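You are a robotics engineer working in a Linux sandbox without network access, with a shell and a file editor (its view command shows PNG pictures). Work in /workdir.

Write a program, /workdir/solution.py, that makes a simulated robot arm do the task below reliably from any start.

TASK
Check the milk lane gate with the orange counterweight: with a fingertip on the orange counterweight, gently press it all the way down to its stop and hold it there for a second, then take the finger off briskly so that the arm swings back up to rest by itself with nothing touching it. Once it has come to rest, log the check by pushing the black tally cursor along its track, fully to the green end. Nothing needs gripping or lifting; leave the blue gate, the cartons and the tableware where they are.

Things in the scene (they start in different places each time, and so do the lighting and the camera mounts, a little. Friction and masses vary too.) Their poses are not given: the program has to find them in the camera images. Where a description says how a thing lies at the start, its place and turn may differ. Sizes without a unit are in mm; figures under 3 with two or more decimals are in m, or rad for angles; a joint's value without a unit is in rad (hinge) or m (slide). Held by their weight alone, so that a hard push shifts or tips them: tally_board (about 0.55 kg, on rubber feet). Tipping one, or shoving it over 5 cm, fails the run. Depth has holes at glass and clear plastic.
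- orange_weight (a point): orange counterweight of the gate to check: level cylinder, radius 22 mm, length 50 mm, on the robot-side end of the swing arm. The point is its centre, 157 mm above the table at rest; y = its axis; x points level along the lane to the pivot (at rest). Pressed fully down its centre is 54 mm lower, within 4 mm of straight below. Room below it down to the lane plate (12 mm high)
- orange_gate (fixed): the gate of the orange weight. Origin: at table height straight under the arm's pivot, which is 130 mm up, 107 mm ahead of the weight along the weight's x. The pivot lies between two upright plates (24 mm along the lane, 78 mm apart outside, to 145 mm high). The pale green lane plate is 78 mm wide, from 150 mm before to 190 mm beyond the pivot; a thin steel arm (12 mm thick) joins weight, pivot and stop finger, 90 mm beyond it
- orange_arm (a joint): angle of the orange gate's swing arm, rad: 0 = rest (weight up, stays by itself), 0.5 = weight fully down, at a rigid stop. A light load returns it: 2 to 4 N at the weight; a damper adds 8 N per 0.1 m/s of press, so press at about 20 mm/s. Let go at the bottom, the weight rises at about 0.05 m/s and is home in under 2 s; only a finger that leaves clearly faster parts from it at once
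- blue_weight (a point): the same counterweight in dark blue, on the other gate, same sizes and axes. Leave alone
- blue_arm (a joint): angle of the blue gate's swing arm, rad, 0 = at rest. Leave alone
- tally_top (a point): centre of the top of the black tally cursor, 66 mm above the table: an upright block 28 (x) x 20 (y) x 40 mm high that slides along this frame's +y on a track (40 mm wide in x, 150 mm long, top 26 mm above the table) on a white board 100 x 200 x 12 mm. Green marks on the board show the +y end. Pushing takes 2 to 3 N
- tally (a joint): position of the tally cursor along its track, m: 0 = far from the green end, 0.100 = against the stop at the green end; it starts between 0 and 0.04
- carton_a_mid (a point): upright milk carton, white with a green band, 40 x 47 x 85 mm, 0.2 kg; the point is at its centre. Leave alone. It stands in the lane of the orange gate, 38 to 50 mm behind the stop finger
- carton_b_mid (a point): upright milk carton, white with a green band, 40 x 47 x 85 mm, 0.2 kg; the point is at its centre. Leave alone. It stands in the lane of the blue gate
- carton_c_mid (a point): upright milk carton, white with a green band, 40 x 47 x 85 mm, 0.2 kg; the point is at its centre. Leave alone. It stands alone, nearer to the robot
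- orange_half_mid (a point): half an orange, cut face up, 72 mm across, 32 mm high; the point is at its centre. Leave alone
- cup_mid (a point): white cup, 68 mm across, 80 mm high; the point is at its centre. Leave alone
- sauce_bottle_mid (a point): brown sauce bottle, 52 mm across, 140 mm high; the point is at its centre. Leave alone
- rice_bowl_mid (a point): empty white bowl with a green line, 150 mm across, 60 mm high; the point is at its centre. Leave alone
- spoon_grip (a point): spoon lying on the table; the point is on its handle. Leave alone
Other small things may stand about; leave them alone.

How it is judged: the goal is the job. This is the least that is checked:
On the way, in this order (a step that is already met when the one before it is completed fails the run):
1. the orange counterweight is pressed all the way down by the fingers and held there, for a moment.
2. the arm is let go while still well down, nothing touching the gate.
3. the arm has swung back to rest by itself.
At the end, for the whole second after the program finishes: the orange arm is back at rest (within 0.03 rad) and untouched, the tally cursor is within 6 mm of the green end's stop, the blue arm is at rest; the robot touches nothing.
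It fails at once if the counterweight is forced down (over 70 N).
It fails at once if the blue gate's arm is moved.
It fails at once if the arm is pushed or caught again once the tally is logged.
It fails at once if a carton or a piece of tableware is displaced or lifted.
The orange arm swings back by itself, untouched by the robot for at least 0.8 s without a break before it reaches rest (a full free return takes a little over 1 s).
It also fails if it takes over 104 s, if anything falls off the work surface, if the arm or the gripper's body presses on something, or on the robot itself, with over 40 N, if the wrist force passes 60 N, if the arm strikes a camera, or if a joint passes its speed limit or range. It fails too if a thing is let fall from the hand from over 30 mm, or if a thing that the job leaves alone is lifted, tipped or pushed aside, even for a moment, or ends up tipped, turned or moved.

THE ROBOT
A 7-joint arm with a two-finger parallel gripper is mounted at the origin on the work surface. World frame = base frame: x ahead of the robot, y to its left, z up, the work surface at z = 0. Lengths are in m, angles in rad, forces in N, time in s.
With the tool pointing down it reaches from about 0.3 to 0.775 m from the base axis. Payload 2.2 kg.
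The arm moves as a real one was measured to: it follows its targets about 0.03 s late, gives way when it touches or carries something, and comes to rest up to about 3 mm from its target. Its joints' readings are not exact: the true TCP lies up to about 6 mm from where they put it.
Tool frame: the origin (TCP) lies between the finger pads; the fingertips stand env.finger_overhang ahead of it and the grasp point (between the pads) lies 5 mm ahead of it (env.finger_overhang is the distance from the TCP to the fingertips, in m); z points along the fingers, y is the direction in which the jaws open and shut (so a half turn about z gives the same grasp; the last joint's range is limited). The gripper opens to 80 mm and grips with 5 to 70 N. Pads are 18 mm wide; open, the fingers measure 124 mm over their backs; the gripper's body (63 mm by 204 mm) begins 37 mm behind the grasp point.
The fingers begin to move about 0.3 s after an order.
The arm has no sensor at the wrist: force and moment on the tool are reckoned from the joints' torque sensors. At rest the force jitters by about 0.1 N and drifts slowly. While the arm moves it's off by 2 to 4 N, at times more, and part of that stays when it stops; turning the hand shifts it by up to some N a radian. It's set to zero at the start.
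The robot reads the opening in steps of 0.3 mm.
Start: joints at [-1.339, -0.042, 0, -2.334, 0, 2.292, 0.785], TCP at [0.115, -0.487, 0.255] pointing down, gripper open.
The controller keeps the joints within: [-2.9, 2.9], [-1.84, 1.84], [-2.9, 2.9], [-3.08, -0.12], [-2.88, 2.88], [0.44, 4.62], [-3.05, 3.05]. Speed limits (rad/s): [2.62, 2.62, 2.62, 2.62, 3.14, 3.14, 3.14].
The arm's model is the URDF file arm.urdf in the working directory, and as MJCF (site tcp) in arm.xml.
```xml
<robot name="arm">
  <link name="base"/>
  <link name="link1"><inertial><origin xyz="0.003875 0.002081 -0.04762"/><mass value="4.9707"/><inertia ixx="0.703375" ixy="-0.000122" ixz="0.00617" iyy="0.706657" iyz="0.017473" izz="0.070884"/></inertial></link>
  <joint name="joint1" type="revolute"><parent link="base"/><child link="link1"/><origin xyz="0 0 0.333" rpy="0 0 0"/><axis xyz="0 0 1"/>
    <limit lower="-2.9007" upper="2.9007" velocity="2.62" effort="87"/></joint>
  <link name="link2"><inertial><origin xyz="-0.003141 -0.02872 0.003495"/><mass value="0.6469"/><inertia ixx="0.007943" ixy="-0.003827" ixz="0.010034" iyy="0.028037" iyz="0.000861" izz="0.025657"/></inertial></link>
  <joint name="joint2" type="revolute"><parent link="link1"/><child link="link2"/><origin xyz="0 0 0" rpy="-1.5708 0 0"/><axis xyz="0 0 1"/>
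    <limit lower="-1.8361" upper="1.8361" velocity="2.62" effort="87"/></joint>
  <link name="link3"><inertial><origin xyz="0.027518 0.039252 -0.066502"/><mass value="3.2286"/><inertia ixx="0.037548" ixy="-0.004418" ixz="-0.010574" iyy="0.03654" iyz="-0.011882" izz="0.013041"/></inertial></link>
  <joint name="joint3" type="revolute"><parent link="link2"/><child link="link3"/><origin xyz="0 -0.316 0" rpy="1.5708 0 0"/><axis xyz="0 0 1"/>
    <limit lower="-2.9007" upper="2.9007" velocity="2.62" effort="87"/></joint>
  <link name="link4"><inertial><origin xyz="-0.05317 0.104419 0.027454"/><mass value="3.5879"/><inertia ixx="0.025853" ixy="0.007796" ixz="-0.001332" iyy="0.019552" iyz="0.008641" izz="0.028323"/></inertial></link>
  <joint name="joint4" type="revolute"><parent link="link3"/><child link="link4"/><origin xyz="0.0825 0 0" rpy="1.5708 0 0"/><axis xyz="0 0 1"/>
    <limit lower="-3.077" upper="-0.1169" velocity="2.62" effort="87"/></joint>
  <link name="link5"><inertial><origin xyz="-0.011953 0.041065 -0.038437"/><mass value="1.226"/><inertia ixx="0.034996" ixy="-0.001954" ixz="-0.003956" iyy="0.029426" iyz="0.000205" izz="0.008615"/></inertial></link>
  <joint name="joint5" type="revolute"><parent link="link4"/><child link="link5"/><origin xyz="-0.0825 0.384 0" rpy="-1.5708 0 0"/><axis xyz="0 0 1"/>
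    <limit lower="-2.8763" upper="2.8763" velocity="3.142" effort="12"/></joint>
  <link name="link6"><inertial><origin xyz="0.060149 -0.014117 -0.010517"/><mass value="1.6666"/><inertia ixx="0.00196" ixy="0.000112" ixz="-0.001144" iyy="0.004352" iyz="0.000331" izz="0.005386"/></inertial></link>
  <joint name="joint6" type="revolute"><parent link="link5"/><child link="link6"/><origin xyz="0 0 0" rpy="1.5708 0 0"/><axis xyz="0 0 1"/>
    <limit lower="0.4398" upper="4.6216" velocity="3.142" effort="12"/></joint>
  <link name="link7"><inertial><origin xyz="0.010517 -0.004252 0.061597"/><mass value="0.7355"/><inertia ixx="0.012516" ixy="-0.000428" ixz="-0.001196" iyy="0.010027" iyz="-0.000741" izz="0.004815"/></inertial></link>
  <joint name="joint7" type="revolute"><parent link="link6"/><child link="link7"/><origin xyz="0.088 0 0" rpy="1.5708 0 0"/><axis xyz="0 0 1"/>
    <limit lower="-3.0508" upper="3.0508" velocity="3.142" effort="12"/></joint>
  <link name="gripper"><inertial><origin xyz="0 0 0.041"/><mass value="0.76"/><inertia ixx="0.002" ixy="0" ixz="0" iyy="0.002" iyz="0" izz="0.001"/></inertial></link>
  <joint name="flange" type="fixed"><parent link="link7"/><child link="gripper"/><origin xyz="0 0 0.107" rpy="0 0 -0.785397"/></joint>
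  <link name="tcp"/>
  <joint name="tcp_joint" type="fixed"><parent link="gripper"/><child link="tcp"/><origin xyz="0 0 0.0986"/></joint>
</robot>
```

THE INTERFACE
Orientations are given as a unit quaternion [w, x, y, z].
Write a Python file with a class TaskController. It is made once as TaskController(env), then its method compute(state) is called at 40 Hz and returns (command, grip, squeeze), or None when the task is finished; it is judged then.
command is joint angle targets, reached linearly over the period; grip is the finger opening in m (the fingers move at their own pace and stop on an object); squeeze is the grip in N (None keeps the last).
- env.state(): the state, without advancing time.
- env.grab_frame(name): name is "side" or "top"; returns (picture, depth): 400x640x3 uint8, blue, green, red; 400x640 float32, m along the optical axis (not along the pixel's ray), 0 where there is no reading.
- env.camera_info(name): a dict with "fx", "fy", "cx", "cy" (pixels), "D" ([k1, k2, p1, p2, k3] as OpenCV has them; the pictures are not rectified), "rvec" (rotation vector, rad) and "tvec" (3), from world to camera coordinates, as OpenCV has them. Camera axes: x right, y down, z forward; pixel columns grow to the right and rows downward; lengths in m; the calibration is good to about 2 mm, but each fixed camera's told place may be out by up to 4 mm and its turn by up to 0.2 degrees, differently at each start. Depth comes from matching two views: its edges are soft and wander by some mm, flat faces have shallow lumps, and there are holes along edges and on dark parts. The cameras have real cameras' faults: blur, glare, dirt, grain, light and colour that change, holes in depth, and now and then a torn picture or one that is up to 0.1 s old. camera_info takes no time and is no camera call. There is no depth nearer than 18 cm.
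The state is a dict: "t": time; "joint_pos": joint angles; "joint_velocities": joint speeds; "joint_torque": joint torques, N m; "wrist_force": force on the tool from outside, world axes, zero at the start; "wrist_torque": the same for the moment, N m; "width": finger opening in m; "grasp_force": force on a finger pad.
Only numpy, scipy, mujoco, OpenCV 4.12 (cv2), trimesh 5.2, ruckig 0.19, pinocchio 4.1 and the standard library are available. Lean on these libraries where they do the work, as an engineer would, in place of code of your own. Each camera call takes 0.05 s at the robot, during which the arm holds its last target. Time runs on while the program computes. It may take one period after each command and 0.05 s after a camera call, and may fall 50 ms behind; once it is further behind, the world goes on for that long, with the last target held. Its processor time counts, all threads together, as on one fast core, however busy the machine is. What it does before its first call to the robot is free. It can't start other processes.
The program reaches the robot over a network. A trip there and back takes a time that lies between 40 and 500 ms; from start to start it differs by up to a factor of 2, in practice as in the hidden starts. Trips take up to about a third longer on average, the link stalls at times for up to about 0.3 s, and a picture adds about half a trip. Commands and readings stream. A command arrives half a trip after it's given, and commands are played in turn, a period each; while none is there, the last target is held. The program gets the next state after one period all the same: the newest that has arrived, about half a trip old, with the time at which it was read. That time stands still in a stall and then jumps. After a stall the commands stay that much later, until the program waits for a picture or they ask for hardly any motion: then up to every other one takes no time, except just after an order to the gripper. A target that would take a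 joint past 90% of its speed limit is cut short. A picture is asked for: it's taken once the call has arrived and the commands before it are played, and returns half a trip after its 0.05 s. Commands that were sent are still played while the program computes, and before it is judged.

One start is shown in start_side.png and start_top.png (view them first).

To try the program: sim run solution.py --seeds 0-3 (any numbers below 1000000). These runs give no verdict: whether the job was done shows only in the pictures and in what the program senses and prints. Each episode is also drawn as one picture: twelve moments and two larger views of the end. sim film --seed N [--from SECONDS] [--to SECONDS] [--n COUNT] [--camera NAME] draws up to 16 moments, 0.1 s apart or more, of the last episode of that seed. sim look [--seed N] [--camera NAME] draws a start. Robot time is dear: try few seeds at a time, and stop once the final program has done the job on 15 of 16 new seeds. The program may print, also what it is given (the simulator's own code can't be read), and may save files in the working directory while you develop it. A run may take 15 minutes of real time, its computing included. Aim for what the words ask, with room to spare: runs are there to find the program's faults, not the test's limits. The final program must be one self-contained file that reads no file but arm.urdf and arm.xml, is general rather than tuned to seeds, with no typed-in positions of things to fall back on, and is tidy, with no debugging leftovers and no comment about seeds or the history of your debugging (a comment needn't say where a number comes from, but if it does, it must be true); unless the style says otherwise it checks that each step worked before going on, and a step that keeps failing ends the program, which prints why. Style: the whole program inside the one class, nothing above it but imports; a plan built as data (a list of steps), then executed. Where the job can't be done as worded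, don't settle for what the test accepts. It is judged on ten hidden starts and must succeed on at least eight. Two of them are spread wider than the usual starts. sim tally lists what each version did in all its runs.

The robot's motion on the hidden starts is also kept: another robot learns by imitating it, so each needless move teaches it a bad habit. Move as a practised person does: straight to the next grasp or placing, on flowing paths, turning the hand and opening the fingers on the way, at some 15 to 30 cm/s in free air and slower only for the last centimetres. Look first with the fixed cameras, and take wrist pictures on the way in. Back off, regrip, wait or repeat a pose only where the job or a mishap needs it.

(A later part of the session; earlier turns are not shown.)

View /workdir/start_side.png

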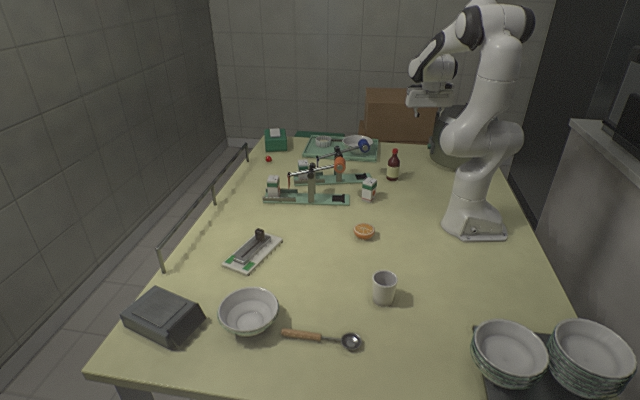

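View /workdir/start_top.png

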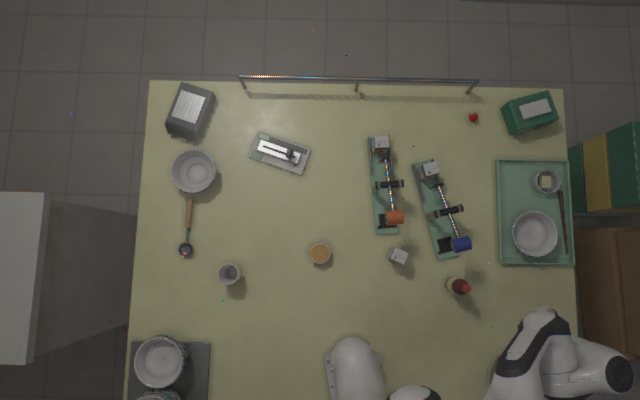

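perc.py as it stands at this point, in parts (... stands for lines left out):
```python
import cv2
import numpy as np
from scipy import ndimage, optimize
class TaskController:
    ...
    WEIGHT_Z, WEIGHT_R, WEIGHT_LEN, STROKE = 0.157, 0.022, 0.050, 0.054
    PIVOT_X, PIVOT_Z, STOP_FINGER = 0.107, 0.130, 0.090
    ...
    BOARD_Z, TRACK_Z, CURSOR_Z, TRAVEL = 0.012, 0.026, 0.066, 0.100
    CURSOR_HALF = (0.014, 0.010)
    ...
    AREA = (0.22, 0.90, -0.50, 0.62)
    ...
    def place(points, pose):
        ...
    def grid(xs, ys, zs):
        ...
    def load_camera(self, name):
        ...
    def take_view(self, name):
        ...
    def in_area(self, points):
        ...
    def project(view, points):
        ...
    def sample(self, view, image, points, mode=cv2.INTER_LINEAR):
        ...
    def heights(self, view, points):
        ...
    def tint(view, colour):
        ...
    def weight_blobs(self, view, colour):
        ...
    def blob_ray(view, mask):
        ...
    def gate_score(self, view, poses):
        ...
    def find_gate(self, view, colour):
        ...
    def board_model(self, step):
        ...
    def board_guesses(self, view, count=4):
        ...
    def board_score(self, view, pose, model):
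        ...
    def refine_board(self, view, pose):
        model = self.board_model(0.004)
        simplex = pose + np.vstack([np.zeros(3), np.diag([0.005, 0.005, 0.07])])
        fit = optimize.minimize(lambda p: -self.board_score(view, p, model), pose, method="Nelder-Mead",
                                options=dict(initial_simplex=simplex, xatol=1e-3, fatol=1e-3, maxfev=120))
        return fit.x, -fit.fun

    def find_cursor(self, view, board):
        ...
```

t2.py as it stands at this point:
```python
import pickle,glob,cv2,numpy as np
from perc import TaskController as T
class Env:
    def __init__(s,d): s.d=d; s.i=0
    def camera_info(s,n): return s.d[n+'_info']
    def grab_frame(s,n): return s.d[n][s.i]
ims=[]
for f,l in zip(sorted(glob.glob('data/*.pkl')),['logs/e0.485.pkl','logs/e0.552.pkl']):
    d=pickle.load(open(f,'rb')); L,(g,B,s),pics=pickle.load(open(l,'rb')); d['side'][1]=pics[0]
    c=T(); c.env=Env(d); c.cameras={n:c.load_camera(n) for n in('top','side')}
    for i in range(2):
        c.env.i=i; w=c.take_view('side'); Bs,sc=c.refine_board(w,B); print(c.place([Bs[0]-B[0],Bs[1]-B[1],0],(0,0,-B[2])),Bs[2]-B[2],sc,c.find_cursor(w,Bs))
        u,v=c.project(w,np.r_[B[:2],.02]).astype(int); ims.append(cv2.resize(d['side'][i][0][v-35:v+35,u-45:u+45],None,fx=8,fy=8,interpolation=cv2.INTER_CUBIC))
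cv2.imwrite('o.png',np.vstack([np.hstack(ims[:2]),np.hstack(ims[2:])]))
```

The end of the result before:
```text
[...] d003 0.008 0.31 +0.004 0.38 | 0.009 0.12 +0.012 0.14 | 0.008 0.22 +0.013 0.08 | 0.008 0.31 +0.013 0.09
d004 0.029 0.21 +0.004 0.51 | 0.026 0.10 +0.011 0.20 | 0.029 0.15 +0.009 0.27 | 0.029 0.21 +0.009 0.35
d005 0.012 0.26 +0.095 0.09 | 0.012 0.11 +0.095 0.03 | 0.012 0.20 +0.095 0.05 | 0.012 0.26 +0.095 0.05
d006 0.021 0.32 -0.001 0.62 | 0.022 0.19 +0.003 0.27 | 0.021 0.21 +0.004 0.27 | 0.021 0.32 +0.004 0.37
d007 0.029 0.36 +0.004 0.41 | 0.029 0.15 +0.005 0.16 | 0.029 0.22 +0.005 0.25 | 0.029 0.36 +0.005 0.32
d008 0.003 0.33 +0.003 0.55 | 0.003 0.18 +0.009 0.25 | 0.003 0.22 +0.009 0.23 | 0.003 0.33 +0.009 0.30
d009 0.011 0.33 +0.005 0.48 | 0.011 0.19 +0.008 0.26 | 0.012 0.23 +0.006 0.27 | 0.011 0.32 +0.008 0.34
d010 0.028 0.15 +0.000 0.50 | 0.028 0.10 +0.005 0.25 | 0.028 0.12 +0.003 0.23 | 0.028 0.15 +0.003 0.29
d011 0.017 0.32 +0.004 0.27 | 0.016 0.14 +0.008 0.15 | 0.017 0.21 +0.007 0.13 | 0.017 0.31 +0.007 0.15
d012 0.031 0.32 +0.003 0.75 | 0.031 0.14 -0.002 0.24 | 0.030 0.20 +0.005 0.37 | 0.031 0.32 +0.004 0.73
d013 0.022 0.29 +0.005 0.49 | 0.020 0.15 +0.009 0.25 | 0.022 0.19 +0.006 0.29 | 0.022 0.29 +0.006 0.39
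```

```bash
cd /workdir; cat > solution.py <<'E'
import cv2
import mujoco
import numpy as np
import ruckig
from scipy import ndimage, optimize


class TaskController:
    """Presses and releases the orange counterweight, then pushes the tally cursor to its green end.

    The hand points down with its fingers shut. A hand pose is (x, y, z of the fingertips, yaw of the
    tool's x axis); the pose of a thing on the table is (x, y, yaw). Lengths in m, forces in N.
    """

    class StepFailed(Exception):
        """A step found that it has not done its work."""

    PERIOD = 0.025
    ATTEMPTS = 3
    AREA = (0.22, 0.90, -0.55, 0.62)  # part of the table that is searched: x from, x to, y from, y to

    # A gate, in a frame at table height under its weight, x towards the pivot.
    WEIGHT_Z, WEIGHT_TOP, STROKE = 0.157, 0.179, 0.054
    PIVOT_X, PIVOT_Z = 0.107, 0.130
    RETURN_SPEED, RETURN_TIME = 0.05, 2.0
    # The tally, in a frame at table height under the board's centre, y towards the green end.
    BOARD_Z, TRACK_Z, CURSOR_Z, TRAVEL = 0.012, 0.026, 0.066, 0.100
    CURSOR_HALF = (0.014, 0.010)
    # Fingers, gripper body and wrist: half size in tool x and y, height of the underside over the tips.
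    HAND = ((0.011, 0.016, 0.0), (0.032, 0.102, 0.045), (0.046, 0.102, 0.112))

    TRAVEL_Z = 0.220  # fingertips well above the weights, the tallest things in the way
    CLEARANCE = 0.030
    STAND_OFF = 0.018  # the slow approach starts this far from where a touch is expected
    PRESS_SPEED, PRESS_PRELOAD = 0.020, 0.005
    PUSH_SPEED, PUSH_EXTRA = 0.035, 0.003
    PUSH_Z = (0.051, 0.041)  # the fingers sink as they push, so that their friction holds the board down

    def __init__(self, env):
        self.model = mujoco.MjModel.from_xml_path("arm.xml")
        self.data = mujoco.MjData(self.model)
        self.env = env
        self.cameras = {name: self.load_camera(name) for name in ("top", "side")}
        self.state = env.state()
        self.joints = np.array(self.state["joint_pos"], float)
        tip, rotation = self.forward(self.joints)
        self.pose = np.r_[tip, np.arctan2(rotation[1, 0], rotation[0, 0])]
        self.trace = []  # rows of time, fingertip position and wrist force, as measured
        self.poses = self.execute(self.build_plan())

    def compute(self, state):
        self.state = state
        self.trace.append(np.r_[state["t"], self.forward(state["joint_pos"])[0], state["wrist_force"]])
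        pose = next(self.poses, None)
        if pose is None:
            return None
        self.pose = np.array(pose)
        self.joints = self.inverse(self.pose, self.joints)
        return self.joints, 0.0, 20.0

    # ------------------------------------------------------------------ the plan

    def build_plan(self):
        """The steps in order: name, action, force limit, and the step to resume from if it fails."""
        return [
            dict(name="survey", action=self.survey, limit=25, resume="survey"),
            dict(name="reach weight", action=self.reach_weight, limit=25, resume="reach weight"),
            dict(name="press", action=self.press, limit=35, resume="reach weight"),
            dict(name="hold", action=self.hold, limit=35, resume="reach weight"),
            dict(name="let go", action=self.let_go, limit=35, resume="reach weight"),
            dict(name="confirm rest", action=self.confirm_rest, limit=25, resume="confirm rest"),
            dict(name="reach cursor", action=self.reach_cursor, limit=25, resume="reach cursor"),
            dict(name="push", action=self.push, limit=20, resume="withdraw"),
            dict(name="withdraw", action=self.withdraw, limit=35, resume="withdraw"),
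            dict(name="confirm tally", action=self.confirm_tally, limit=25, resume="reach cursor"),
        ]

    def execute(self, plan):
        """Runs the steps and yields one hand pose per period."""
        names = [step["name"] for step in plan]
        failures = dict.fromkeys(names, 0)
        index = 0
        while index < len(plan):
            step = plan[index]
            try:
                for pose in step["action"]() or ():
                    yield pose
                    force = np.linalg.norm(self.state["wrist_force"])
                    if force > step["limit"]:
                        yield from self.rise()
                        raise self.StepFailed(f"met a force of {force:.0f} N")
                index += 1
            except self.StepFailed as reason:
                failures[step["name"]] += 1
                print(f"{step['name']}: {reason}")
                if failures[step["name"]] >= self.ATTEMPTS:
                    print(f"Giving up: '{step['name']}' failed {self.ATTEMPTS} times.")
                    yield from self.rise()
                    return
                index = names.index(step["resume"])
        print("Gate checked and tally logged.")

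    # ------------------------------------------------------------------ the steps

    def survey(self):
        """Finds the gates, the tally and the obstacles, and picks the hand's turns."""
        top, side = self.take_view("top"), self.take_view("side")
        self.gate, score = self.find_gate(top, self.orange_patches(top))
        if score < 0.55:
            raise self.StepFailed("the orange gate is not seen")
        self.board, score = max((self.fit_board(top, guess) for guess in self.board_guesses(top)),
                                key=lambda fit: fit[1])
        if score < 0.40:
            raise self.StepFailed("the tally board is not seen")
        self.cursor, contrast = self.find_cursor(top, self.board)
        if contrast < 0.03:
            raise self.StepFailed("the tally cursor is not seen")
        self.obstacles = self.find_obstacles(top, side)

        # Each camera's own first readings: later ones are compared with these, which cancels its errors.
        self.rest_height = {view["name"]: self.weight_height(view) for view in (top, side)}
        self.tally_reference = {"top": (self.board, 0.0)}
        board, score = self.fit_board(side, self.board)
        cursor, contrast = self.find_cursor(side, board)
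        if score > 0.45 and contrast > 0.15 and abs(cursor - self.cursor) < 0.009:
            self.tally_reference["side"] = (board, cursor - self.cursor)
        self.press_yaw, self.push_yaw = self.choose_yaws()

    def reach_weight(self):
        goal = self.press_pose(self.WEIGHT_TOP + self.STAND_OFF)
        yield from self.transfer(goal, arrival_speed=self.PRESS_SPEED)

    def press(self):
        """Feels for the top of the weight, then takes it through its stroke and onto its stop."""
        self.trace.clear()
        yield from self.slide(self.press_pose(self.WEIGHT_TOP - self.STROKE + 0.016),
                              self.PRESS_SPEED, self.PRESS_SPEED, self.PRESS_SPEED)
        touch = self.find_touch(np.array([0, 0, -1]), -self.WEIGHT_TOP, 1.5)
        if touch is None:
            raise self.StepFailed("the weight was not felt")
        self.top_z = -touch
        self.moving_force = np.median(np.array(self.trace[-20:])[:, 6])
        yield from self.slide(self.press_pose(self.top_z - self.STROKE - self.PRESS_PRELOAD),
                              self.PRESS_SPEED, self.PRESS_SPEED)

    def hold(self):
        """Keeps the weight on its stop for a second, leaning on a little if the stop is not felt."""
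        since, moved, deeper = None, self.state["t"], 0
        while since is None or self.state["t"] - since < 1.0:
            now, _, _, z, _, _, force = self.trace[-1]
            if force > self.moving_force + 2.5 and self.top_z - z > self.STROKE - 0.008:
                since = now if since is None else since
            else:
                since = None
                if now - moved > 1.0:
                    if deeper == 4:
                        raise self.StepFailed("the weight's stop was not felt")
                    yield from self.slide(self.pose - [0, 0, 0.003, 0], self.PRESS_SPEED)
                    moved, deeper = self.state["t"], deeper + 1
            yield self.pose

    def let_go(self):
        """Lifts off briskly and carries on to where a camera can see the weight come to rest."""
        bottom = self.trace[-1][3]
        self.trace.clear()
        weight = np.array([[*self.gate[:2], self.WEIGHT_Z]])
        for goal in (self.push_start(), self.press_pose(self.TRAVEL_Z)):
            self.watchers = [name for name, height in self.rest_height.items()
                             if height is not None and self.in_sight(name, weight, goal)]
            if self.watchers:
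                break
        yield from self.transfer(goal)
        while max(row[3] for row in self.trace) < self.top_z + 0.015:
            yield self.pose
        t, z = np.array(self.trace)[:, [0, 3]].T
        first, last = np.argmax(z > bottom + 0.002), np.argmax(z > self.top_z)
        self.released = t[first]
        if np.any(z[first:last + 1] - bottom < self.RETURN_SPEED * (t[first:last + 1] - self.released)):
            raise self.StepFailed("the finger did not stay ahead of the rising weight")

    def confirm_rest(self):
        while self.state["t"] < self.released + self.RETURN_TIME:
            yield self.pose
        for name in self.watchers + [name for name in self.cameras if name not in self.watchers]:
            height, rest = self.weight_height(self.take_view(name)), self.rest_height[name]
            if height is not None and rest is not None and height > rest - 0.008:
                return
        raise self.StepFailed("the weight is not seen back at rest")

    def reach_cursor(self):
        if not np.allclose(self.pose, self.push_start(), atol=1e-4):
            yield from self.transfer(self.push_start())

    def push(self):
        """Feels for the cursor and pushes it the distance that it was seen to lie from its stop.

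        The board slips at little more than the cursor's own friction, so the stop cannot be felt.
        """
        self.trace.clear()
        along = self.place([0, 1, 0], (0, 0, self.board[2]))
        expected = self.push_pose(self.cursor)[:3] @ along
        speed, before_stop = self.PUSH_SPEED, self.TRAVEL - 0.014
        if self.cursor < before_stop:
            yield from self.slide(self.push_pose(before_stop), speed, 0.0, speed)
        touch = self.find_touch(along, expected, 1.0)
        extra = self.PUSH_EXTRA + (0.004 if touch is None else touch - expected)
        yield from self.slide(self.push_pose(self.TRAVEL + extra), speed, speed * (self.cursor < before_stop))

    def withdraw(self):
        """Backs off the cursor and rises to the nearest place from which a camera sees it."""
        cursor = self.place(self.grid([-0.015, 0.015], [0.025, 0.065], [self.TRACK_Z, self.CURSOR_Z]), self.board)
        back = self.place([0, -0.010, 0], (0, 0, self.board[2]))
        spot = self.pose[:2] + back[:2]
        goals = [np.r_[spot, z, self.pose[3]] for z in (0.14, 0.18, self.TRAVEL_Z)]
        goals += [np.r_[spot + reach * np.array([np.cos(turn), np.sin(turn)]), self.TRAVEL_Z, self.pose[3]]
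                  for reach in (0.10, 0.15, 0.20, 0.25) for turn in np.radians([-90, 90, 180, -135, 135])]
        options = ((name, goal) for goal in goals for name in self.tally_reference
                   if 0.33 < np.hypot(*goal[:2]) < 0.74 and self.hand_is_clear(goal)
                   and self.in_sight(name, cursor, goal))
        self.watcher, goal = next(options, ("top", goals[2]))
        yield from self.transfer(goal, back_off=back)

    def confirm_tally(self):
        first_board, bias = self.tally_reference[self.watcher]
        for _ in range(2):
            view = self.take_view(self.watcher)
            board, score = self.fit_board(view, self.board + first_board - self.tally_reference["top"][0])
            cursor, contrast = self.find_cursor(view, board)
            if score < 0.25 or contrast < 0.03:
                reason = "the tally is not seen"
                continue
            self.board = board - first_board + self.tally_reference["top"][0]
            self.cursor = cursor - bias
            if self.cursor > self.TRAVEL - 0.0045:
                return
            reason = f"the cursor is {1000 * (self.TRAVEL - self.cursor):.0f} mm short of its stop"
        raise self.StepFailed(reason)

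    # ------------------------------------------------------------------ hand poses and touch

    def press_pose(self, z, yaw=None):
        """Over the middle of the weight's shallow arc."""
        return np.r_[self.place([-0.002, 0, z], self.gate), self.press_yaw if yaw is None else yaw]

    def push_pose(self, cursor, yaw=None):
        """Against the back of the cursor when it is at this place on the track."""
        yaw = self.push_yaw if yaw is None else yaw
        finger = 0.011 * abs(np.sin(yaw - self.board[2])) + 0.009 * abs(np.cos(yaw - self.board[2]))
        z = np.interp(cursor, (self.cursor - self.STAND_OFF, self.TRAVEL + self.STAND_OFF), self.PUSH_Z)
        return np.r_[self.place([0, cursor - self.TRAVEL / 2 - self.CURSOR_HALF[1] - finger, z], self.board), yaw]

    def push_start(self, yaw=None):
        return self.push_pose(self.cursor - self.STAND_OFF, yaw)

    def find_touch(self, direction, expected, least_step):
        """Where along the direction the opposing force stepped up, or None if it did not."""
        trace = np.array(self.trace)
        place, force = trace[:, 1:4] @ direction, -trace[:, 4:7] @ direction
        best, touch = 0.0, None
        for at in expected + np.arange(-0.014, 0.0141, 0.0005):
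            before, after = force[(place < at) & (place > at - 0.003)], force[(place > at) & (place < at + 0.003)]
            if len(before) and len(after):
                step = after.mean() - np.median(before)
                score = step * np.exp(-((at - expected) / 0.02) ** 2)
                if step > least_step and score > best:
                    best, touch = score, at
        return touch

    # ------------------------------------------------------------------ clearance and lines of sight

    def gaps(self, pose, points):
        """Distance from the hand at this pose to each of the points."""
        local = np.abs(self.place(points - pose[:3], (0, 0, -pose[3]))[:, :2])
        squares = [np.maximum(local[:, 0] - half_x, 0) ** 2 + np.maximum(local[:, 1] - half_y, 0) ** 2
                   + np.maximum(pose[2] + underside - points[:, 2], 0) ** 2 for half_x, half_y, underside in self.HAND]
        return np.sqrt(np.min(squares, 0))

    def near(self, pose, radius):
        return self.obstacles[np.linalg.norm(self.obstacles[:, :2] - pose[:2], axis=1) < radius]

    def hand_is_clear(self, pose):
        return pose[2] >= self.TRAVEL_Z or self.gaps(pose, self.near(pose, 0.16)).min(initial=1) > 0.015

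    def choose_yaws(self):
        """Hand yaws for the press and the push: clear of obstacles first, then square and with little turning."""
        def wrist_angle(pose):
            return np.pi / 4 + np.arctan2(pose[1], pose[0]) - pose[3]

        def shortfall(poses, points):
            if max(abs(wrist_angle(pose)) for pose in poses) > 2.85:
                return np.inf
            return max(self.CLEARANCE - min(self.gaps(pose, points).min(initial=1) for pose in poses), 0)

        def turning(a, b):
            return (a[3] - b[3]) ** 2 + (wrist_angle(a) - wrist_angle(b)) ** 2

        bottom = self.press_pose(self.WEIGHT_TOP - self.STROKE, 0.0)
        around_gate = self.near(bottom, 0.16)
        local = self.place(around_gate - [*self.gate[:2], 0], (0, 0, -self.gate[2]))
        swings = (np.abs(local[:, 0] - 0.02) < 0.065) & (np.abs(local[:, 1]) < 0.05)
        around_tally = self.near(self.board, 0.24)
        presses, pushes = [], []
        for turn in np.radians(np.arange(-270, 271, 15)):
            pose = self.press_pose(bottom[2], self.gate[2] + turn)
            presses.append((200 * shortfall([pose], around_gate[~swings]), pose))
            sweep = [self.push_pose(place, self.board[2] + turn)
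                     for place in np.linspace(self.cursor - self.STAND_OFF, self.TRAVEL + 0.01, 4)]
            pushes.append((400 * shortfall(sweep, around_tally) + 3 * abs(np.cos(turn)), sweep[0]))
        _, press_yaw, push_yaw = min(
            (press_cost + push_cost + 0.3 * (turning(self.pose, press) + turning(press, push)), press[3], push[3])
            for press_cost, press in presses for push_cost, push in pushes)
        return press_yaw, push_yaw

    def in_sight(self, name, targets, pose):
        """Whether the camera sees all the targets past the obstacles and the arm at this pose."""
        seed = np.array([np.arctan2(pose[1], pose[0]), 0.3, 0, -2.1, 0, 2.4, 0])
        seed[6] = np.pi / 4 + seed[0] - pose[3]
        tip, rotation = self.forward(self.inverse(pose, seed, iterations=6))
        shoulder, upper_arm, elbow, wrist, _, hand = self.data.xpos[2:8]
        body, across = tip - 0.075 * rotation[:, 2], 0.075 * rotation[:, 1]
        limbs = [(shoulder, upper_arm, 0.10), (elbow, wrist, 0.115), (hand, body, 0.055),
                 (body - across, body + across, 0.045), (body, tip, 0.02)]
        others = self.obstacles[np.linalg.norm(self.obstacles - targets.mean(0), axis=1) > 0.06]
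        centres = np.vstack([np.linspace(a, b, 10) for a, b, _ in limbs] + [others])
        radii = np.r_[np.repeat([radius for _, _, radius in limbs], 10), np.full(len(others), 0.006)]
        for target in targets:
            ray = self.cameras[name]["origin"] - target
            ray /= np.linalg.norm(ray)
            offsets = centres - target
            if np.any(np.linalg.norm(offsets - np.maximum(offsets @ ray, 0)[:, None] * ray, axis=1) < radii):
                return False
        return True

    # ------------------------------------------------------------------ motion

    def profile(self, distance, limits, start_speed=0.0, end_speed=0.0):
        """Progress, from 0 to 1, at each period of a move within the speed, acceleration and jerk limits."""
        if distance < 1e-5:
            return np.ones(1)
        request, trajectory = ruckig.InputParameter(1), ruckig.Trajectory(1)
        request.current_velocity, request.target_velocity = [start_speed], [end_speed]
        request.current_position, request.target_position = [0.0], [distance]
        request.max_velocity, request.max_acceleration, request.max_jerk = ([limit] for limit in limits)
        ruckig.Ruckig(1).calculate(request, trajectory)
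        times = np.linspace(0, trajectory.duration, max(round(trajectory.duration / self.PERIOD), 1) + 1)[1:]
        return np.array([trajectory.at_time(t)[0][0] for t in times]) / distance

    def slide(self, goal, speed, start_speed=0.0, end_speed=0.0):
        """A slow straight move."""
        move = goal - self.pose
        return self.pose + np.outer(
            self.profile(np.linalg.norm(move[:3]), (speed, 0.12, 2.0), start_speed, end_speed), move)

    def rise(self):
        return self.transfer(np.r_[self.pose[:2], max(self.pose[2], self.TRAVEL_Z), self.pose[3]])

    def transfer(self, goal, arrival_speed=0.0, back_off=np.zeros(3)):
        """One flowing move: up, across and down, overlapping as far as the obstacles allow."""
        start = self.pose + np.r_[back_off, 0]
        across = np.r_[goal[:2] - start[:2], 0, goal[3] - start[3]]
        length = np.linalg.norm(across[:2])
        height = max(start[2], goal[2], self.TRAVEL_Z if length > 0.005 else 0)
        up = self.profile(height - start[2], (0.30, 2.5, 30.0))
        over = self.profile(max(length, 0.22 * abs(across[3])), (0.28, 0.6, 3.0))
        down = self.profile(height - goal[2], (0.22, 0.45, 3.0), end_speed=arrival_speed)
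        away = self.profile(np.linalg.norm(back_off), (0.10, 0.6, 10.0))
        up_at = len(away) // 2
        over_at = up_at + np.argmax((1 - up) * (height - start[2]) < 0.06)

        # The way across bows outward where a straight line would pass too close to the robot's base.
        line = np.linspace(start[:2], goal[:2], 20)
        closest = line[np.linalg.norm(line, axis=1).argmin()]
        radius = np.linalg.norm(closest)
        wanted = min(0.36, np.linalg.norm(line[[0, -1]], axis=1).min())
        bow = np.r_[closest / radius * max(wanted - radius, 0), 0, 0]

        def combine(down_at):
            count = max(up_at + len(up), over_at + len(over), down_at + len(down))
            a, u, o, d = (np.r_[np.zeros(at), part, np.ones(count - at - len(part))][:, None]
                          for at, part in ((0, away), (up_at, up), (over_at, over), (down_at, down)))
            return (self.pose + a * np.r_[back_off, 0] + o * across + 4 * o * (1 - o) * bow
                    + (u * (height - start[2]) - d * (height - goal[2])) * [0, 0, 1, 0])

        if height - goal[2] < 0.001:
            return combine(0)
        arrived = over_at + len(over)
        points = np.vstack([self.near(goal, 0.35), self.cursor_corners()])
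        needed = np.minimum(self.gaps(goal, points) - 0.003, self.CLEARANCE)
        for share in (0.8, 0.65, 0.5, 0.35, 0.2, 0.0):
            down_at = max(arrived - int(share * len(down)), up_at + len(up))
            path = combine(down_at)
            if all(np.all(self.gaps(pose, points) >= needed) for pose in path[down_at:arrived:3]):
                break
        return path

    def forward(self, joints):
        """Position of the fingertips and rotation of the tool."""
        self.data.qpos[:] = joints
        mujoco.mj_kinematics(self.model, self.data)
        rotation = self.data.site_xmat[0].reshape(3, 3).copy()
        return self.data.site_xpos[0] + rotation[:, 2] * self.env.finger_overhang, rotation

    def inverse(self, pose, joints, iterations=3):
        """Joint angles for a hand pose, by damped least squares with the third joint kept still."""
        c, s = np.cos(pose[3]), np.sin(pose[3])
        goal = np.array([[c, s, 0], [s, -c, 0], [0, 0, -1]])
        jacobian = np.zeros((6, 7))
        for _ in range(iterations):
            tip, rotation = self.forward(joints)
            mujoco.mj_comPos(self.model, self.data)
            mujoco.mj_jac(self.model, self.data, jacobian[:3], jacobian[3:], tip, self.model.site_bodyid[0])
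            jacobian[:, 2] = 0
            error = np.r_[pose[:3] - tip, cv2.Rodrigues(goal @ rotation.T)[0].ravel()]
            joints = joints + jacobian.T @ np.linalg.solve(jacobian @ jacobian.T + 1e-4 * np.eye(6), error)
        return joints

    # ------------------------------------------------------------------ geometry and cameras

    @staticmethod
    def place(points, pose):
        """World coordinates of points given in the frame at (x, y, yaw)."""
        c, s = np.cos(pose[2]), np.sin(pose[2])
        return np.asarray(points) @ np.array([[c, s, 0], [-s, c, 0], [0, 0, 1]]) + [pose[0], pose[1], 0]

    @staticmethod
    def grid(xs, ys, zs):
        return np.stack(np.meshgrid(xs, ys, zs, indexing="ij"), -1).reshape(-1, 3).astype(float)

    def in_area(self, points):
        x, y = points[..., 0], points[..., 1]
        return (x > self.AREA[0]) & (x < self.AREA[1]) & (y > self.AREA[2]) & (y < self.AREA[3])

    def load_camera(self, name):
        info = self.env.camera_info(name)
        matrix = np.array([[info["fx"], 0, info["cx"]], [0, info["fy"], info["cy"]], [0, 0, 1]])
        distortion, shift = np.asarray(info["D"], float), np.asarray(info["tvec"], float)
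        rotation = cv2.Rodrigues(np.asarray(info["rvec"], float))[0]
        pixels = np.mgrid[:400, :640][::-1].reshape(2, -1).T.astype(np.float32)
        rays = cv2.undistortPoints(pixels[:, None], matrix, distortion).reshape(400, 640, 2)
        return dict(name=name, matrix=matrix, distortion=distortion, rotation=rotation, shift=shift,
                    origin=-rotation.T @ shift, rays=np.dstack([rays, np.ones((400, 640))]) @ rotation)

    def take_view(self, name):
        """The camera's levelled point cloud, and its log lightness, redness and blueness relative to the table."""
        camera = self.cameras[name]
        picture, depth = self.env.grab_frame(name)
        cloud = camera["origin"] + camera["rays"] * np.where(depth > 0, depth, np.nan)[..., None]
        table = cloud[::3, ::3].reshape(-1, 3)
        table = table[self.in_area(table) & (np.abs(table[:, 2]) < 0.025)]
        if len(table) < 100:
            raise self.StepFailed(f"the {name} camera does not show the table")
        basis = np.c_[table[:, :2], np.ones(len(table))]
        flat = np.ones(len(table), bool)
        for limit in (0.012, 0.008, 0.006):
            plane = np.linalg.lstsq(basis[flat], table[flat, 2], rcond=None)[0]
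            flat = np.abs(basis @ plane - table[:, 2]) < limit
        cloud[..., 2] -= cloud[..., :2] @ plane[:2] + plane[2]
        blue, green, red = cv2.split(np.log(cv2.GaussianBlur(picture.astype(np.float32), (0, 0), 0.7) + 8))
        colour = np.dstack([(blue + green + red) / 3, red - green, blue - (red + green) / 2])
        colour -= np.median(self.sample(camera, colour, table[flat]), axis=0)
        return dict(camera, cloud=cloud, height=cloud[..., 2].astype(np.float32), colour=colour)

    @staticmethod
    def project(view, points):
        local = points @ view["rotation"].T + view["shift"]
        flat = local[..., :2] / local[..., 2:]
        r2 = np.sum(flat ** 2, -1, keepdims=True)
        k1, k2, _, _, k3 = view["distortion"]
        return flat * (1 + r2 * (k1 + r2 * (k2 + r2 * k3))) * np.diag(view["matrix"])[:2] + view["matrix"][:2, 2]

    def sample(self, view, image, points, mode=cv2.INTER_LINEAR):
        """Values of an image where the world points (a list or a table of them) appear."""
        pixels = self.project(view, points).astype(np.float32).reshape(-1, points.shape[-2], 2)
        values = cv2.remap(image, pixels, None, mode, borderMode=cv2.BORDER_REPLICATE)
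        return values.reshape(points.shape[:-1] + image.shape[2:])

    # ------------------------------------------------------------------ finding the gates

    @staticmethod
    def patches(mask):
        """The connected parts of a mask that are about as large as a weight."""
        labels, _ = ndimage.label(cv2.morphologyEx(mask.astype(np.uint8), cv2.MORPH_OPEN, np.ones((3, 3))))
        sizes = np.bincount(labels.ravel())
        return [labels == index for index in np.flatnonzero((sizes >= 30) & (sizes < 1500))]

    def orange_patches(self, view):
        tint = view["colour"][..., 1] - np.maximum(view["colour"][..., 2] - 0.15, 0)
        return [patch & (tint > 0.45 * np.percentile(tint[patch], 85)) for patch in self.patches(tint > 0.12)]

    @staticmethod
    def patch_ray(view, patch):
        """Direction from the camera to the middle of a patch's outline."""
        hull = cv2.convexHull(cv2.findNonZero(patch.astype(np.uint8)))
        return view["rays"][cv2.fillConvexPoly(np.zeros(patch.shape, np.uint8), hull, 1) > 0].mean(0)

    def gate_tops(self):
        """Points on top of a resting gate's weight, arm and pivot."""
        arm = self.grid(np.linspace(0.03, 0.19, 33), [0], [0])
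        arm[:, 2] = self.WEIGHT_Z + 0.004 + (self.PIVOT_Z - self.WEIGHT_Z) / self.PIVOT_X * arm[:, 0]
        return [self.grid([-0.008, 0, 0.008], np.linspace(-0.016, 0.016, 5), [self.WEIGHT_TOP - 0.004]), arm,
                self.grid(self.PIVOT_X + np.array([-0.005, 0.005]), np.linspace(-0.035, 0.035, 15), [0.14])]

    def find_gate(self, view, patches):
        """Pose of the gate whose weight is one of the patches, and how well the depth agrees (0 to 1)."""
        best = (None, 0.0)
        yaws = np.radians(np.arange(-100, 100, 2))
        turned = [np.array([self.place(part, (0, 0, yaw)) for yaw in yaws]) for part in self.gate_tops()]
        for patch in patches:
            ray = self.patch_ray(view, patch)
            centre = view["origin"] + ray * (self.WEIGHT_Z - view["origin"][2]) / ray[2]
            if not self.in_area(centre):
                continue
            matches = []
            for part in turned:
                points = part + [*centre[:2], 0]
                misfit = self.sample(view, view["height"], points, cv2.INTER_NEAREST) - points[..., 2]
                matches.append(np.nan_to_num(np.exp(-(misfit / 0.025) ** 2), nan=0.35).mean(1))
            scores = ndimage.gaussian_filter1d(np.mean(matches, 0), 0.8)
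            if scores.max() > best[1]:
                best = (np.r_[centre[:2], yaws[scores.argmax()]], scores.max())
        return best

    def weight_height(self, view):
        """Height of the orange weight as this camera has it, or None if it is not seen."""
        path = self.project(view, self.grid([self.gate[0]], [self.gate[1]],
                                            self.WEIGHT_Z - np.linspace(0, self.STROKE, 8)))
        columns, rows = np.round(path).astype(int).T
        reach = np.zeros(view["height"].shape, np.uint8)
        reach[rows, columns] = 1
        reach = cv2.dilate(reach, np.ones((7, 7), np.uint8)) > 0
        patch = max((patch for patch in self.orange_patches(view) if (patch & reach).any()),
                    key=lambda patch: np.count_nonzero(patch & reach), default=None)
        if patch is None:
            return None
        if view["name"] == "top":
            heights = view["height"][patch & np.isfinite(view["height"])]
            return np.percentile(heights, 70) if len(heights) > 30 else None
        ray = self.patch_ray(view, patch)
        return view["origin"][2] + ray[2] * ((self.gate[:2] - view["origin"][:2]) @ ray[:2]) / (ray[:2] @ ray[:2])

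    def find_obstacles(self, top, side):
        """Points on all that stands higher than the tally's track; gates by their shape too, as depth has holes."""
        seen = []
        for view in (top, side):
            solid = cv2.morphologyEx((view["height"] > 0.035).astype(np.uint8), cv2.MORPH_OPEN, np.ones((2, 2)))
            points = view["cloud"][(solid > 0) & (view["height"] < 0.19)]
            cells, counts = np.unique(np.round(points[self.in_area(points)] / 0.008), axis=0, return_counts=True)
            seen.append(cells[counts >= 3] * 0.008)
        points = np.vstack(seen)
        local = np.abs(self.place(points - [*self.board[:2], 0], (0, 0, -self.board[2])))
        parts = [points[(local[:, 0] > 0.05) | (local[:, 1] > 0.095) | (local[:, 2] > 0.09)]]

        elsewhere = np.linalg.norm(top["cloud"][..., :2] - self.gate[:2], axis=-1) > 0.06
        blue, score = self.find_gate(top, self.patches(top["colour"][..., 2] > 0.57)
                                     + self.patches(elsewhere & (np.abs(top["height"] - 0.178) < 0.018)))
        shape = np.vstack([
            self.grid([-0.018, 0, 0.018], np.linspace(-0.025, 0.025, 6), [self.WEIGHT_Z - 0.012, self.WEIGHT_TOP]),
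            self.grid(self.PIVOT_X + np.array([-0.012, 0.012]), [-0.039, 0.039], np.linspace(0.045, 0.145, 11)),
            *self.gate_tops()])
        parts += [self.place(shape, gate) for gate in ([self.gate, blue] if score > 0.55 else [self.gate])]
        return np.vstack(parts)

    # ------------------------------------------------------------------ finding the tally

    def board_regions(self, x, y):
        """Label and height of the tally seen from above: table, board, green marks, grey strip, track, slot."""
        beside = np.abs(np.abs(x) - 0.035) < 0.010
        labels = np.select([(np.abs(x) < 0.004) & (np.abs(y) < 0.060), (np.abs(x) < 0.020) & (np.abs(y) < 0.075),
                            beside & (x > 0) & (np.abs(y + 0.02) < 0.070), beside & (np.abs(y - 0.07) < 0.020),
                            (np.abs(x) < 0.050) & (np.abs(y) < 0.100)], [5, 4, 3, 2, 1], 0)
        return labels, np.array([self.BOARD_Z / 2] + 3 * [self.BOARD_Z] + 2 * [self.TRACK_Z])[labels]

    def board_guesses(self, view):
        """The likeliest board poses, from its colour pattern matched against an overhead map of the table."""
        step, half = 0.006, 20
        xs, ys = np.arange(*self.AREA[:2], step), np.arange(*self.AREA[2:], step)
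        table = self.grid(xs, ys, [self.BOARD_Z]).reshape(len(xs), len(ys), 3)
        chroma = np.clip(self.sample(view, view["colour"], table)[..., 1:], -0.3, 0.4)
        span = np.arange(-half, half + 1) * step
        square = self.grid(span, span, [0]).reshape(len(span), len(span), 3)
        palette = np.array([(0, 0), (0, 0.25), (-0.3, 0)] + 3 * [(0, 0.25)], np.float32)
        scores, yaws = [], np.radians(np.arange(-180, 180, 10))
        for yaw in yaws:
            local = self.place(square, (0, 0, -yaw))
            labels, _ = self.board_regions(local[..., 0], local[..., 1])
            scores.append(cv2.matchTemplate(chroma, palette[labels], cv2.TM_CCOEFF_NORMED))
        best, turn = np.max(scores, 0), np.argmax(scores, 0)
        for _ in range(3):
            i, j = np.unravel_index(best.argmax(), best.shape)
            yield np.array([xs[i + half], ys[j + half], yaws[turn[i, j]]])
            best[max(i - 12, 0):i + 13, max(j - 12, 0):j + 13] = -1

    def fit_board(self, view, guess):
        """The board pose near the guess whose regions explain most of the colour variation, and that share."""
        points = self.grid(np.arange(-0.064, 0.065, 0.004), np.arange(-0.112, 0.113, 0.004), [0]) + [1e-4, 1e-4, 0]
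        labels, points[:, 2] = self.board_regions(points[:, 0], points[:, 1])
        counts = np.bincount(labels)

        def unexplained(pose):
            shares = []
            for channel in self.sample(view, view["colour"], self.place(points, pose)).T:
                means = np.bincount(labels, channel - channel.mean()) / counts
                shares.append(counts @ means ** 2 / (len(labels) * (channel.var() + 1e-4)))
            return 1 - np.dot(shares, (0.2, 0.4, 0.4))

        simplex = guess + np.vstack([np.zeros(3), np.diag([0.005, 0.005, 0.07])])
        fit = optimize.minimize(unexplained, guess, method="Nelder-Mead",
                                options=dict(initial_simplex=simplex, xatol=1e-3, fatol=1e-3, maxfev=120))
        return fit.x, 1 - fit.fun

    def cursor_corners(self, cursor=None, board=None):
        half_x, half_y = self.CURSOR_HALF
        y = (self.cursor if cursor is None else cursor) - self.TRAVEL / 2
        corners = self.grid([-half_x, half_x], [y - half_y, y + half_y], [self.TRACK_Z, self.CURSOR_Z])
        return self.place(corners, self.board if board is None else board)

    def find_cursor(self, view, board):
        """The cursor's place on the track, and how much darker than its surroundings it is."""
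        places = np.arange(-0.006, self.TRAVEL + 0.0105, 0.001)
        outlines = [self.project(view, self.cursor_corners(place, board)) for place in places]
        zoom, corner = 4, np.floor(np.min(outlines, (0, 1))) - 4
        size = tuple(((np.max(outlines, (0, 1)) + 4 - corner) * zoom).astype(int))
        light = cv2.warpAffine(view["colour"][..., 0].copy(), np.c_[np.eye(2) * zoom, -corner * zoom], size)
        # Closing wipes out the track's thin dark slot and leaves the cursor.
        light = cv2.morphologyEx(light, cv2.MORPH_CLOSE, cv2.getStructuringElement(cv2.MORPH_ELLIPSE, (15, 15)))
        contrasts = []
        for outline in outlines:
            hull = cv2.convexHull(np.round((outline - corner) * zoom).astype(np.int32))
            inside = cv2.fillConvexPoly(np.zeros(light.shape, np.uint8), hull, 1)
            around = cv2.dilate(inside, np.ones((17, 17), np.uint8)) - inside
            contrasts.append(cv2.mean(light, around)[0] - cv2.mean(light, inside)[0])
        contrasts = ndimage.gaussian_filter1d(contrasts, 1.0)
        return places[contrasts.argmax()], contrasts.max()
E
python3 - <<'E'
s=open('/workdir/solution.py').read()
s=s.replace("""self.grid(np.arange(-0.064, 0.065, 0.004), np.arange(-0.112, 0.113, 0.004), [0]) + [1e-4, 1e-4, 0]""","""self.grid(np.arange(-0.064, 0.065, 0.004), np.arange(-0.114, 0.115, 0.004), [0])""")
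open('/workdir/solution.py','w').write(s)
E
cat > off.py <<'E'
import pickle,glob,cv2,numpy as np,time,sys
from solution import TaskController as T
class Env:
    finger_overhang=.0136
    def __init__(s,d): s.d=d; s.i=0
    def state(s): return s.d['st']
    def camera_info(s,n): return s.d[n+'_info']
    def grab_frame(s,n): return s.d[n][s.i]
np.set_printoptions(precision=3,suppress=True,linewidth=220)
for f in sorted(glob.glob('data/*.pkl')):
    d=pickle.load(open(f,'rb')); t=time.process_time(); c=T(Env(d)); c.survey(); t=time.process_time()-t
    pg=c.gaps(c.push_start(),c.obstacles).min(),c.gaps(c.push_pose(.105),c.obstacles).min()
    print(f[5:9],'t%.2f'%t,len(c.obstacles),c.gate,c.board,'s%.3f'%c.cursor,{k:v and round(float(v),3) for k,v in c.rest_height.items()},{k:round(float(v[1]),3) for k,v in c.tally_reference.items()},'yaw',np.degrees([c.press_yaw-c.gate[2],c.push_yaw-c.board[2]]),'gap',np.array(pg))
    Q=[];out=[]
    def go(P):
        t=time.process_time(); P=list(P); t=time.process_time()-t; out.append('%.1fs/%dms'%(len(P)/40,t*1e3))
        for p in P: c.pose=p; c.joints=c.inverse(p,c.joints); Q.append(c.joints)
    go(c.reach_weight()); go(c.slide(c.press_pose(.12),.02,.02))
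    w=[n for n in c.cameras if c.in_sight(n,np.array([[*c.gate[:2],.157]]),c.push_start())]
    w2=[n for n in c.cameras if c.in_sight(n,np.array([[*c.gate[:2],.157]]),c.press_pose(.22))]
    go(c.reach_cursor()); go(c.slide(c.push_pose(.1),.035)); p=c.pose; go(c.withdraw())
    Q=np.array(Q); print('     ',out,w,w2,c.watcher,c.pose-p,'qd',np.abs(np.diff(Q,axis=0)).max(0)*40,'q7',Q[:,6].min().round(2),Q[:,6].max().round(2),'q4',Q[:,3].min().round(2))
E
python3 off.py
```

```text
d000 t1.36 1524 [ 0.485 -0.312 -0.105] [ 0.539  0.203 -0.5  ] s0.035 {'top': 0.176, 'side': 0.151} {'top': 0.0, 'side': 0.0} yaw [ 0. 90.] gap [0.059 0.105]
      ['2.3s/2ms', '4.0s/0ms', '2.9s/2ms', '2.7s/0ms', '0.7s/4ms'] ['top'] ['side'] side [-0.005 -0.009  0.097  0.   ] qd [0.572 0.649 0.    0.413 0.001 0.679 0.369] q7 0.01 0.79 q4 -2.37
d001 t1.09 1555 [ 0.553 -0.081  0.035] [0.515 0.213 0.013] s0.019 {'top': 0.174, 'side': 0.162} {'top': 0.0, 'side': 0.005} yaw [-30. -90.] gap [0.065 0.084]
      ['3.0s/1ms', '4.0s/0ms', '2.0s/2ms', '3.2s/0ms', '0.7s/4ms'] ['top'] ['side'] side [ 0.    -0.01   0.097  0.   ] qd [0.643 0.683 0.    0.499 0.001 0.703 1.789] q7 0.79 2.78 q4 -2.55
d002 t1.02 1596 [ 0.483 -0.241 -0.314] [0.481 0.052 0.052] s0.018 {'top': 0.176, 'side': 0.159} {'top': 0.0, 'side': 0.007} yaw [-30. -90.] gap [0.079 0.082]
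      ['2.4s/1ms', '4.0s/0ms', '2.0s/2ms', '3.2s/0ms', '0.7s/4ms'] ['top'] ['side'] side [ 0.001 -0.01   0.097  0.   ] qd [0.597 0.817 0.    0.357 0.001 0.754 1.42 ] q7 0.79 2.47 q4 -2.45
d003 t0.99 1524 [0.47  0.27  0.209] [ 0.598 -0.218 -0.09 ] s0.008 {'top': 0.176, 'side': 0.159} {'top': 0.0} yaw [-30. -90.] gap [0.147 0.046]
      ['3.8s/1ms', '4.0s/0ms', '3.3s/2ms', '3.5s/0ms', '1.7s/7ms'] ['top', 'side'] ['side'] top [-0.001 -0.11   0.178  0.   ] qd [0.778 0.724 0.    0.558 0.001 0.725 0.434] q7 0.79 2.14 q4 -2.77
d004 t1.11 1394 [ 0.468 -0.034 -0.349] [0.646 0.212 0.125] s0.028 {'top': 0.175, 'side': 0.158} {'top': 0.0, 'side': 0.004} yaw [-30. -90.] gap [0.123 0.18 ]
      ['2.9s/1ms', '4.0s/0ms', '2.1s/2ms', '2.9s/0ms', '0.7s/4ms'] [] ['side'] side [ 0.001 -0.01   0.097  0.   ] qd [0.717 0.903 0.    0.814 0.    0.849 0.962] q7 0.79 2.59 q4 -2.68
d005 t0.79 1572 [ 0.447  0.278 -0.559] [ 0.558 -0.184  0.101] s0.011 {'top': 0.178, 'side': 0.159} {'top': 0.0} yaw [  0. -90.] gap [0.108 0.074]
      ['3.8s/2ms', '4.0s/0ms', '3.2s/2ms', '3.4s/0ms', '1.7s/7ms'] ['top', 'side'] ['side'] top [ 0.001 -0.11   0.178  0.   ] qd [0.777 0.718 0.    0.524 0.001 0.746 0.515] q7 0.79 1.98 q4 -2.77
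d006 t0.79 1516 [ 0.392  0.235 -0.105] [ 0.618 -0.019 -0.482] s0.021 {'top': 0.177, 'side': 0.165} {'top': 0.0, 'side': -0.001} yaw [30. 90.] gap [0.129 0.103]
      ['3.6s/1ms', '4.0s/0ms', '2.5s/2ms', '3.1s/0ms', '0.7s/4ms'] ['top', 'side'] ['side'] side [-0.005 -0.009  0.097  0.   ] qd [0.781 0.76  0.    0.454 0.001 0.869 1.088] q7 -0.44 0.92 q4 -2.77
d007 t0.75 1476 [ 0.451 -0.205  0.105] [0.603 0.357 0.036] s0.028 {'top': 0.176, 'side': 0.161} {'top': 0.0, 'side': 0.003} yaw [-90. -75.] gap [0.166 0.077]
      ['2.4s/2ms', '4.0s/0ms', '3.0s/2ms', '2.9s/0ms', '0.7s/4ms'] ['top'] ['side'] side [ 0.    -0.01   0.097  0.   ] qd [0.628 0.771 0.    0.619 0.    0.797 0.709] q7 0.79 2.63 q4 -2.51
d008 t0.78 1672 [ 0.423 -0.317 -0.14 ] [0.61  0.097 0.496] s0.002 {'top': 0.175, 'side': 0.166} {'top': 0.0, 'side': 0.005} yaw [-30. -90.] gap [0.215 0.109]
      ['2.1s/1ms', '4.0s/0ms', '2.6s/2ms', '3.7s/0ms', '0.7s/4ms'] ['top'] ['side'] side [ 0.005 -0.009  0.098  0.   ] qd [0.579 0.697 0.    0.472 0.001 0.747 0.805] q7 0.79 2.06 q4 -2.4
d009 t1.14 1407 [ 0.475 -0.375  0.279] [ 0.529  0.345 -0.519] s0.011 {'top': 0.175, 'side': 0.148} {'top': 0.0, 'side': 0.004} yaw [-30.  90.] gap [0.066 0.077]
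      ['2.1s/1ms', '4.0s/0ms', '3.5s/2ms', '3.4s/0ms', '0.7s/4ms'] ['top'] ['side'] side [-0.005 -0.009  0.098  0.   ] qd [0.579 0.692 0.    0.52  0.    0.644 0.373] q7 0.25 0.79 q4 -2.41
d010 t1.11 1484 [ 0.363  0.293 -0.663] [ 0.6   -0.045 -0.481] s0.027 {'top': 0.175, 'side': 0.156} {'top': 0.0} yaw [-15. -90.] gap [0.096 0.065]
      ['3.8s/2ms', '4.0s/0ms', '2.8s/2ms', '3.0s/0ms', '1.7s/6ms'] ['top', 'side'] ['side'] top [-0.005 -0.109  0.177  0.   ] qd [0.777 0.746 0.    0.443 0.001 0.846 0.636] q7 0.79 2.81 q4 -2.77
d011 t1.11 1475 [ 0.408 -0.135 -0.384] [ 0.652  0.304 -0.153] s0.016 {'top': 0.176, 'side': 0.16} {'top': 0.0, 'side': 0.004} yaw [30. 90.] gap [0.097 0.083]
      ['2.5s/1ms', '4.0s/0ms', '2.8s/2ms', '3.3s/0ms', '0.7s/4ms'] ['top'] ['side'] side [-0.002 -0.01   0.098  0.   ] qd [0.701 0.852 0.    0.76  0.    0.926 0.513] q7 -0.29 0.79 q4 -2.65
d012 t1.02 1515 [ 0.55  -0.133 -0.279] [ 0.651  0.331 -0.076] s0.030 {'top': 0.176, 'side': 0.166} {'top': 0.0, 'side': 0.003} yaw [30. 90.] gap [0.135 0.047]
      ['2.8s/1ms', '4.0s/0ms', '2.7s/2ms', '2.9s/0ms', '1.7s/4ms'] ['top'] ['side'] side [-0.001 -0.11   0.177  0.   ] qd [0.621 0.705 0.    0.563 0.    0.699 0.47 ] q7 -0.34 0.79 q4 -2.5
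d013 t1.08 1533 [ 0.503 -0.194 -0.279] [ 0.611  0.312 -0.215] s0.022 {'top': 0.173, 'side': 0.159} {'top': 0.0, 'side': 0.004} yaw [30. 90.] gap [0.162 0.07 ]
      ['2.5s/1ms', '4.0s/0ms', '2.8s/2ms', '3.1s/0ms', '0.7s/4ms'] ['top'] ['side'] side [-0.002 -0.01   0.097  0.   ] qd [0.613 0.683 0.    0.44  0.    0.732 0.397] q7 -0.18 0.79 q4 -2.48
```

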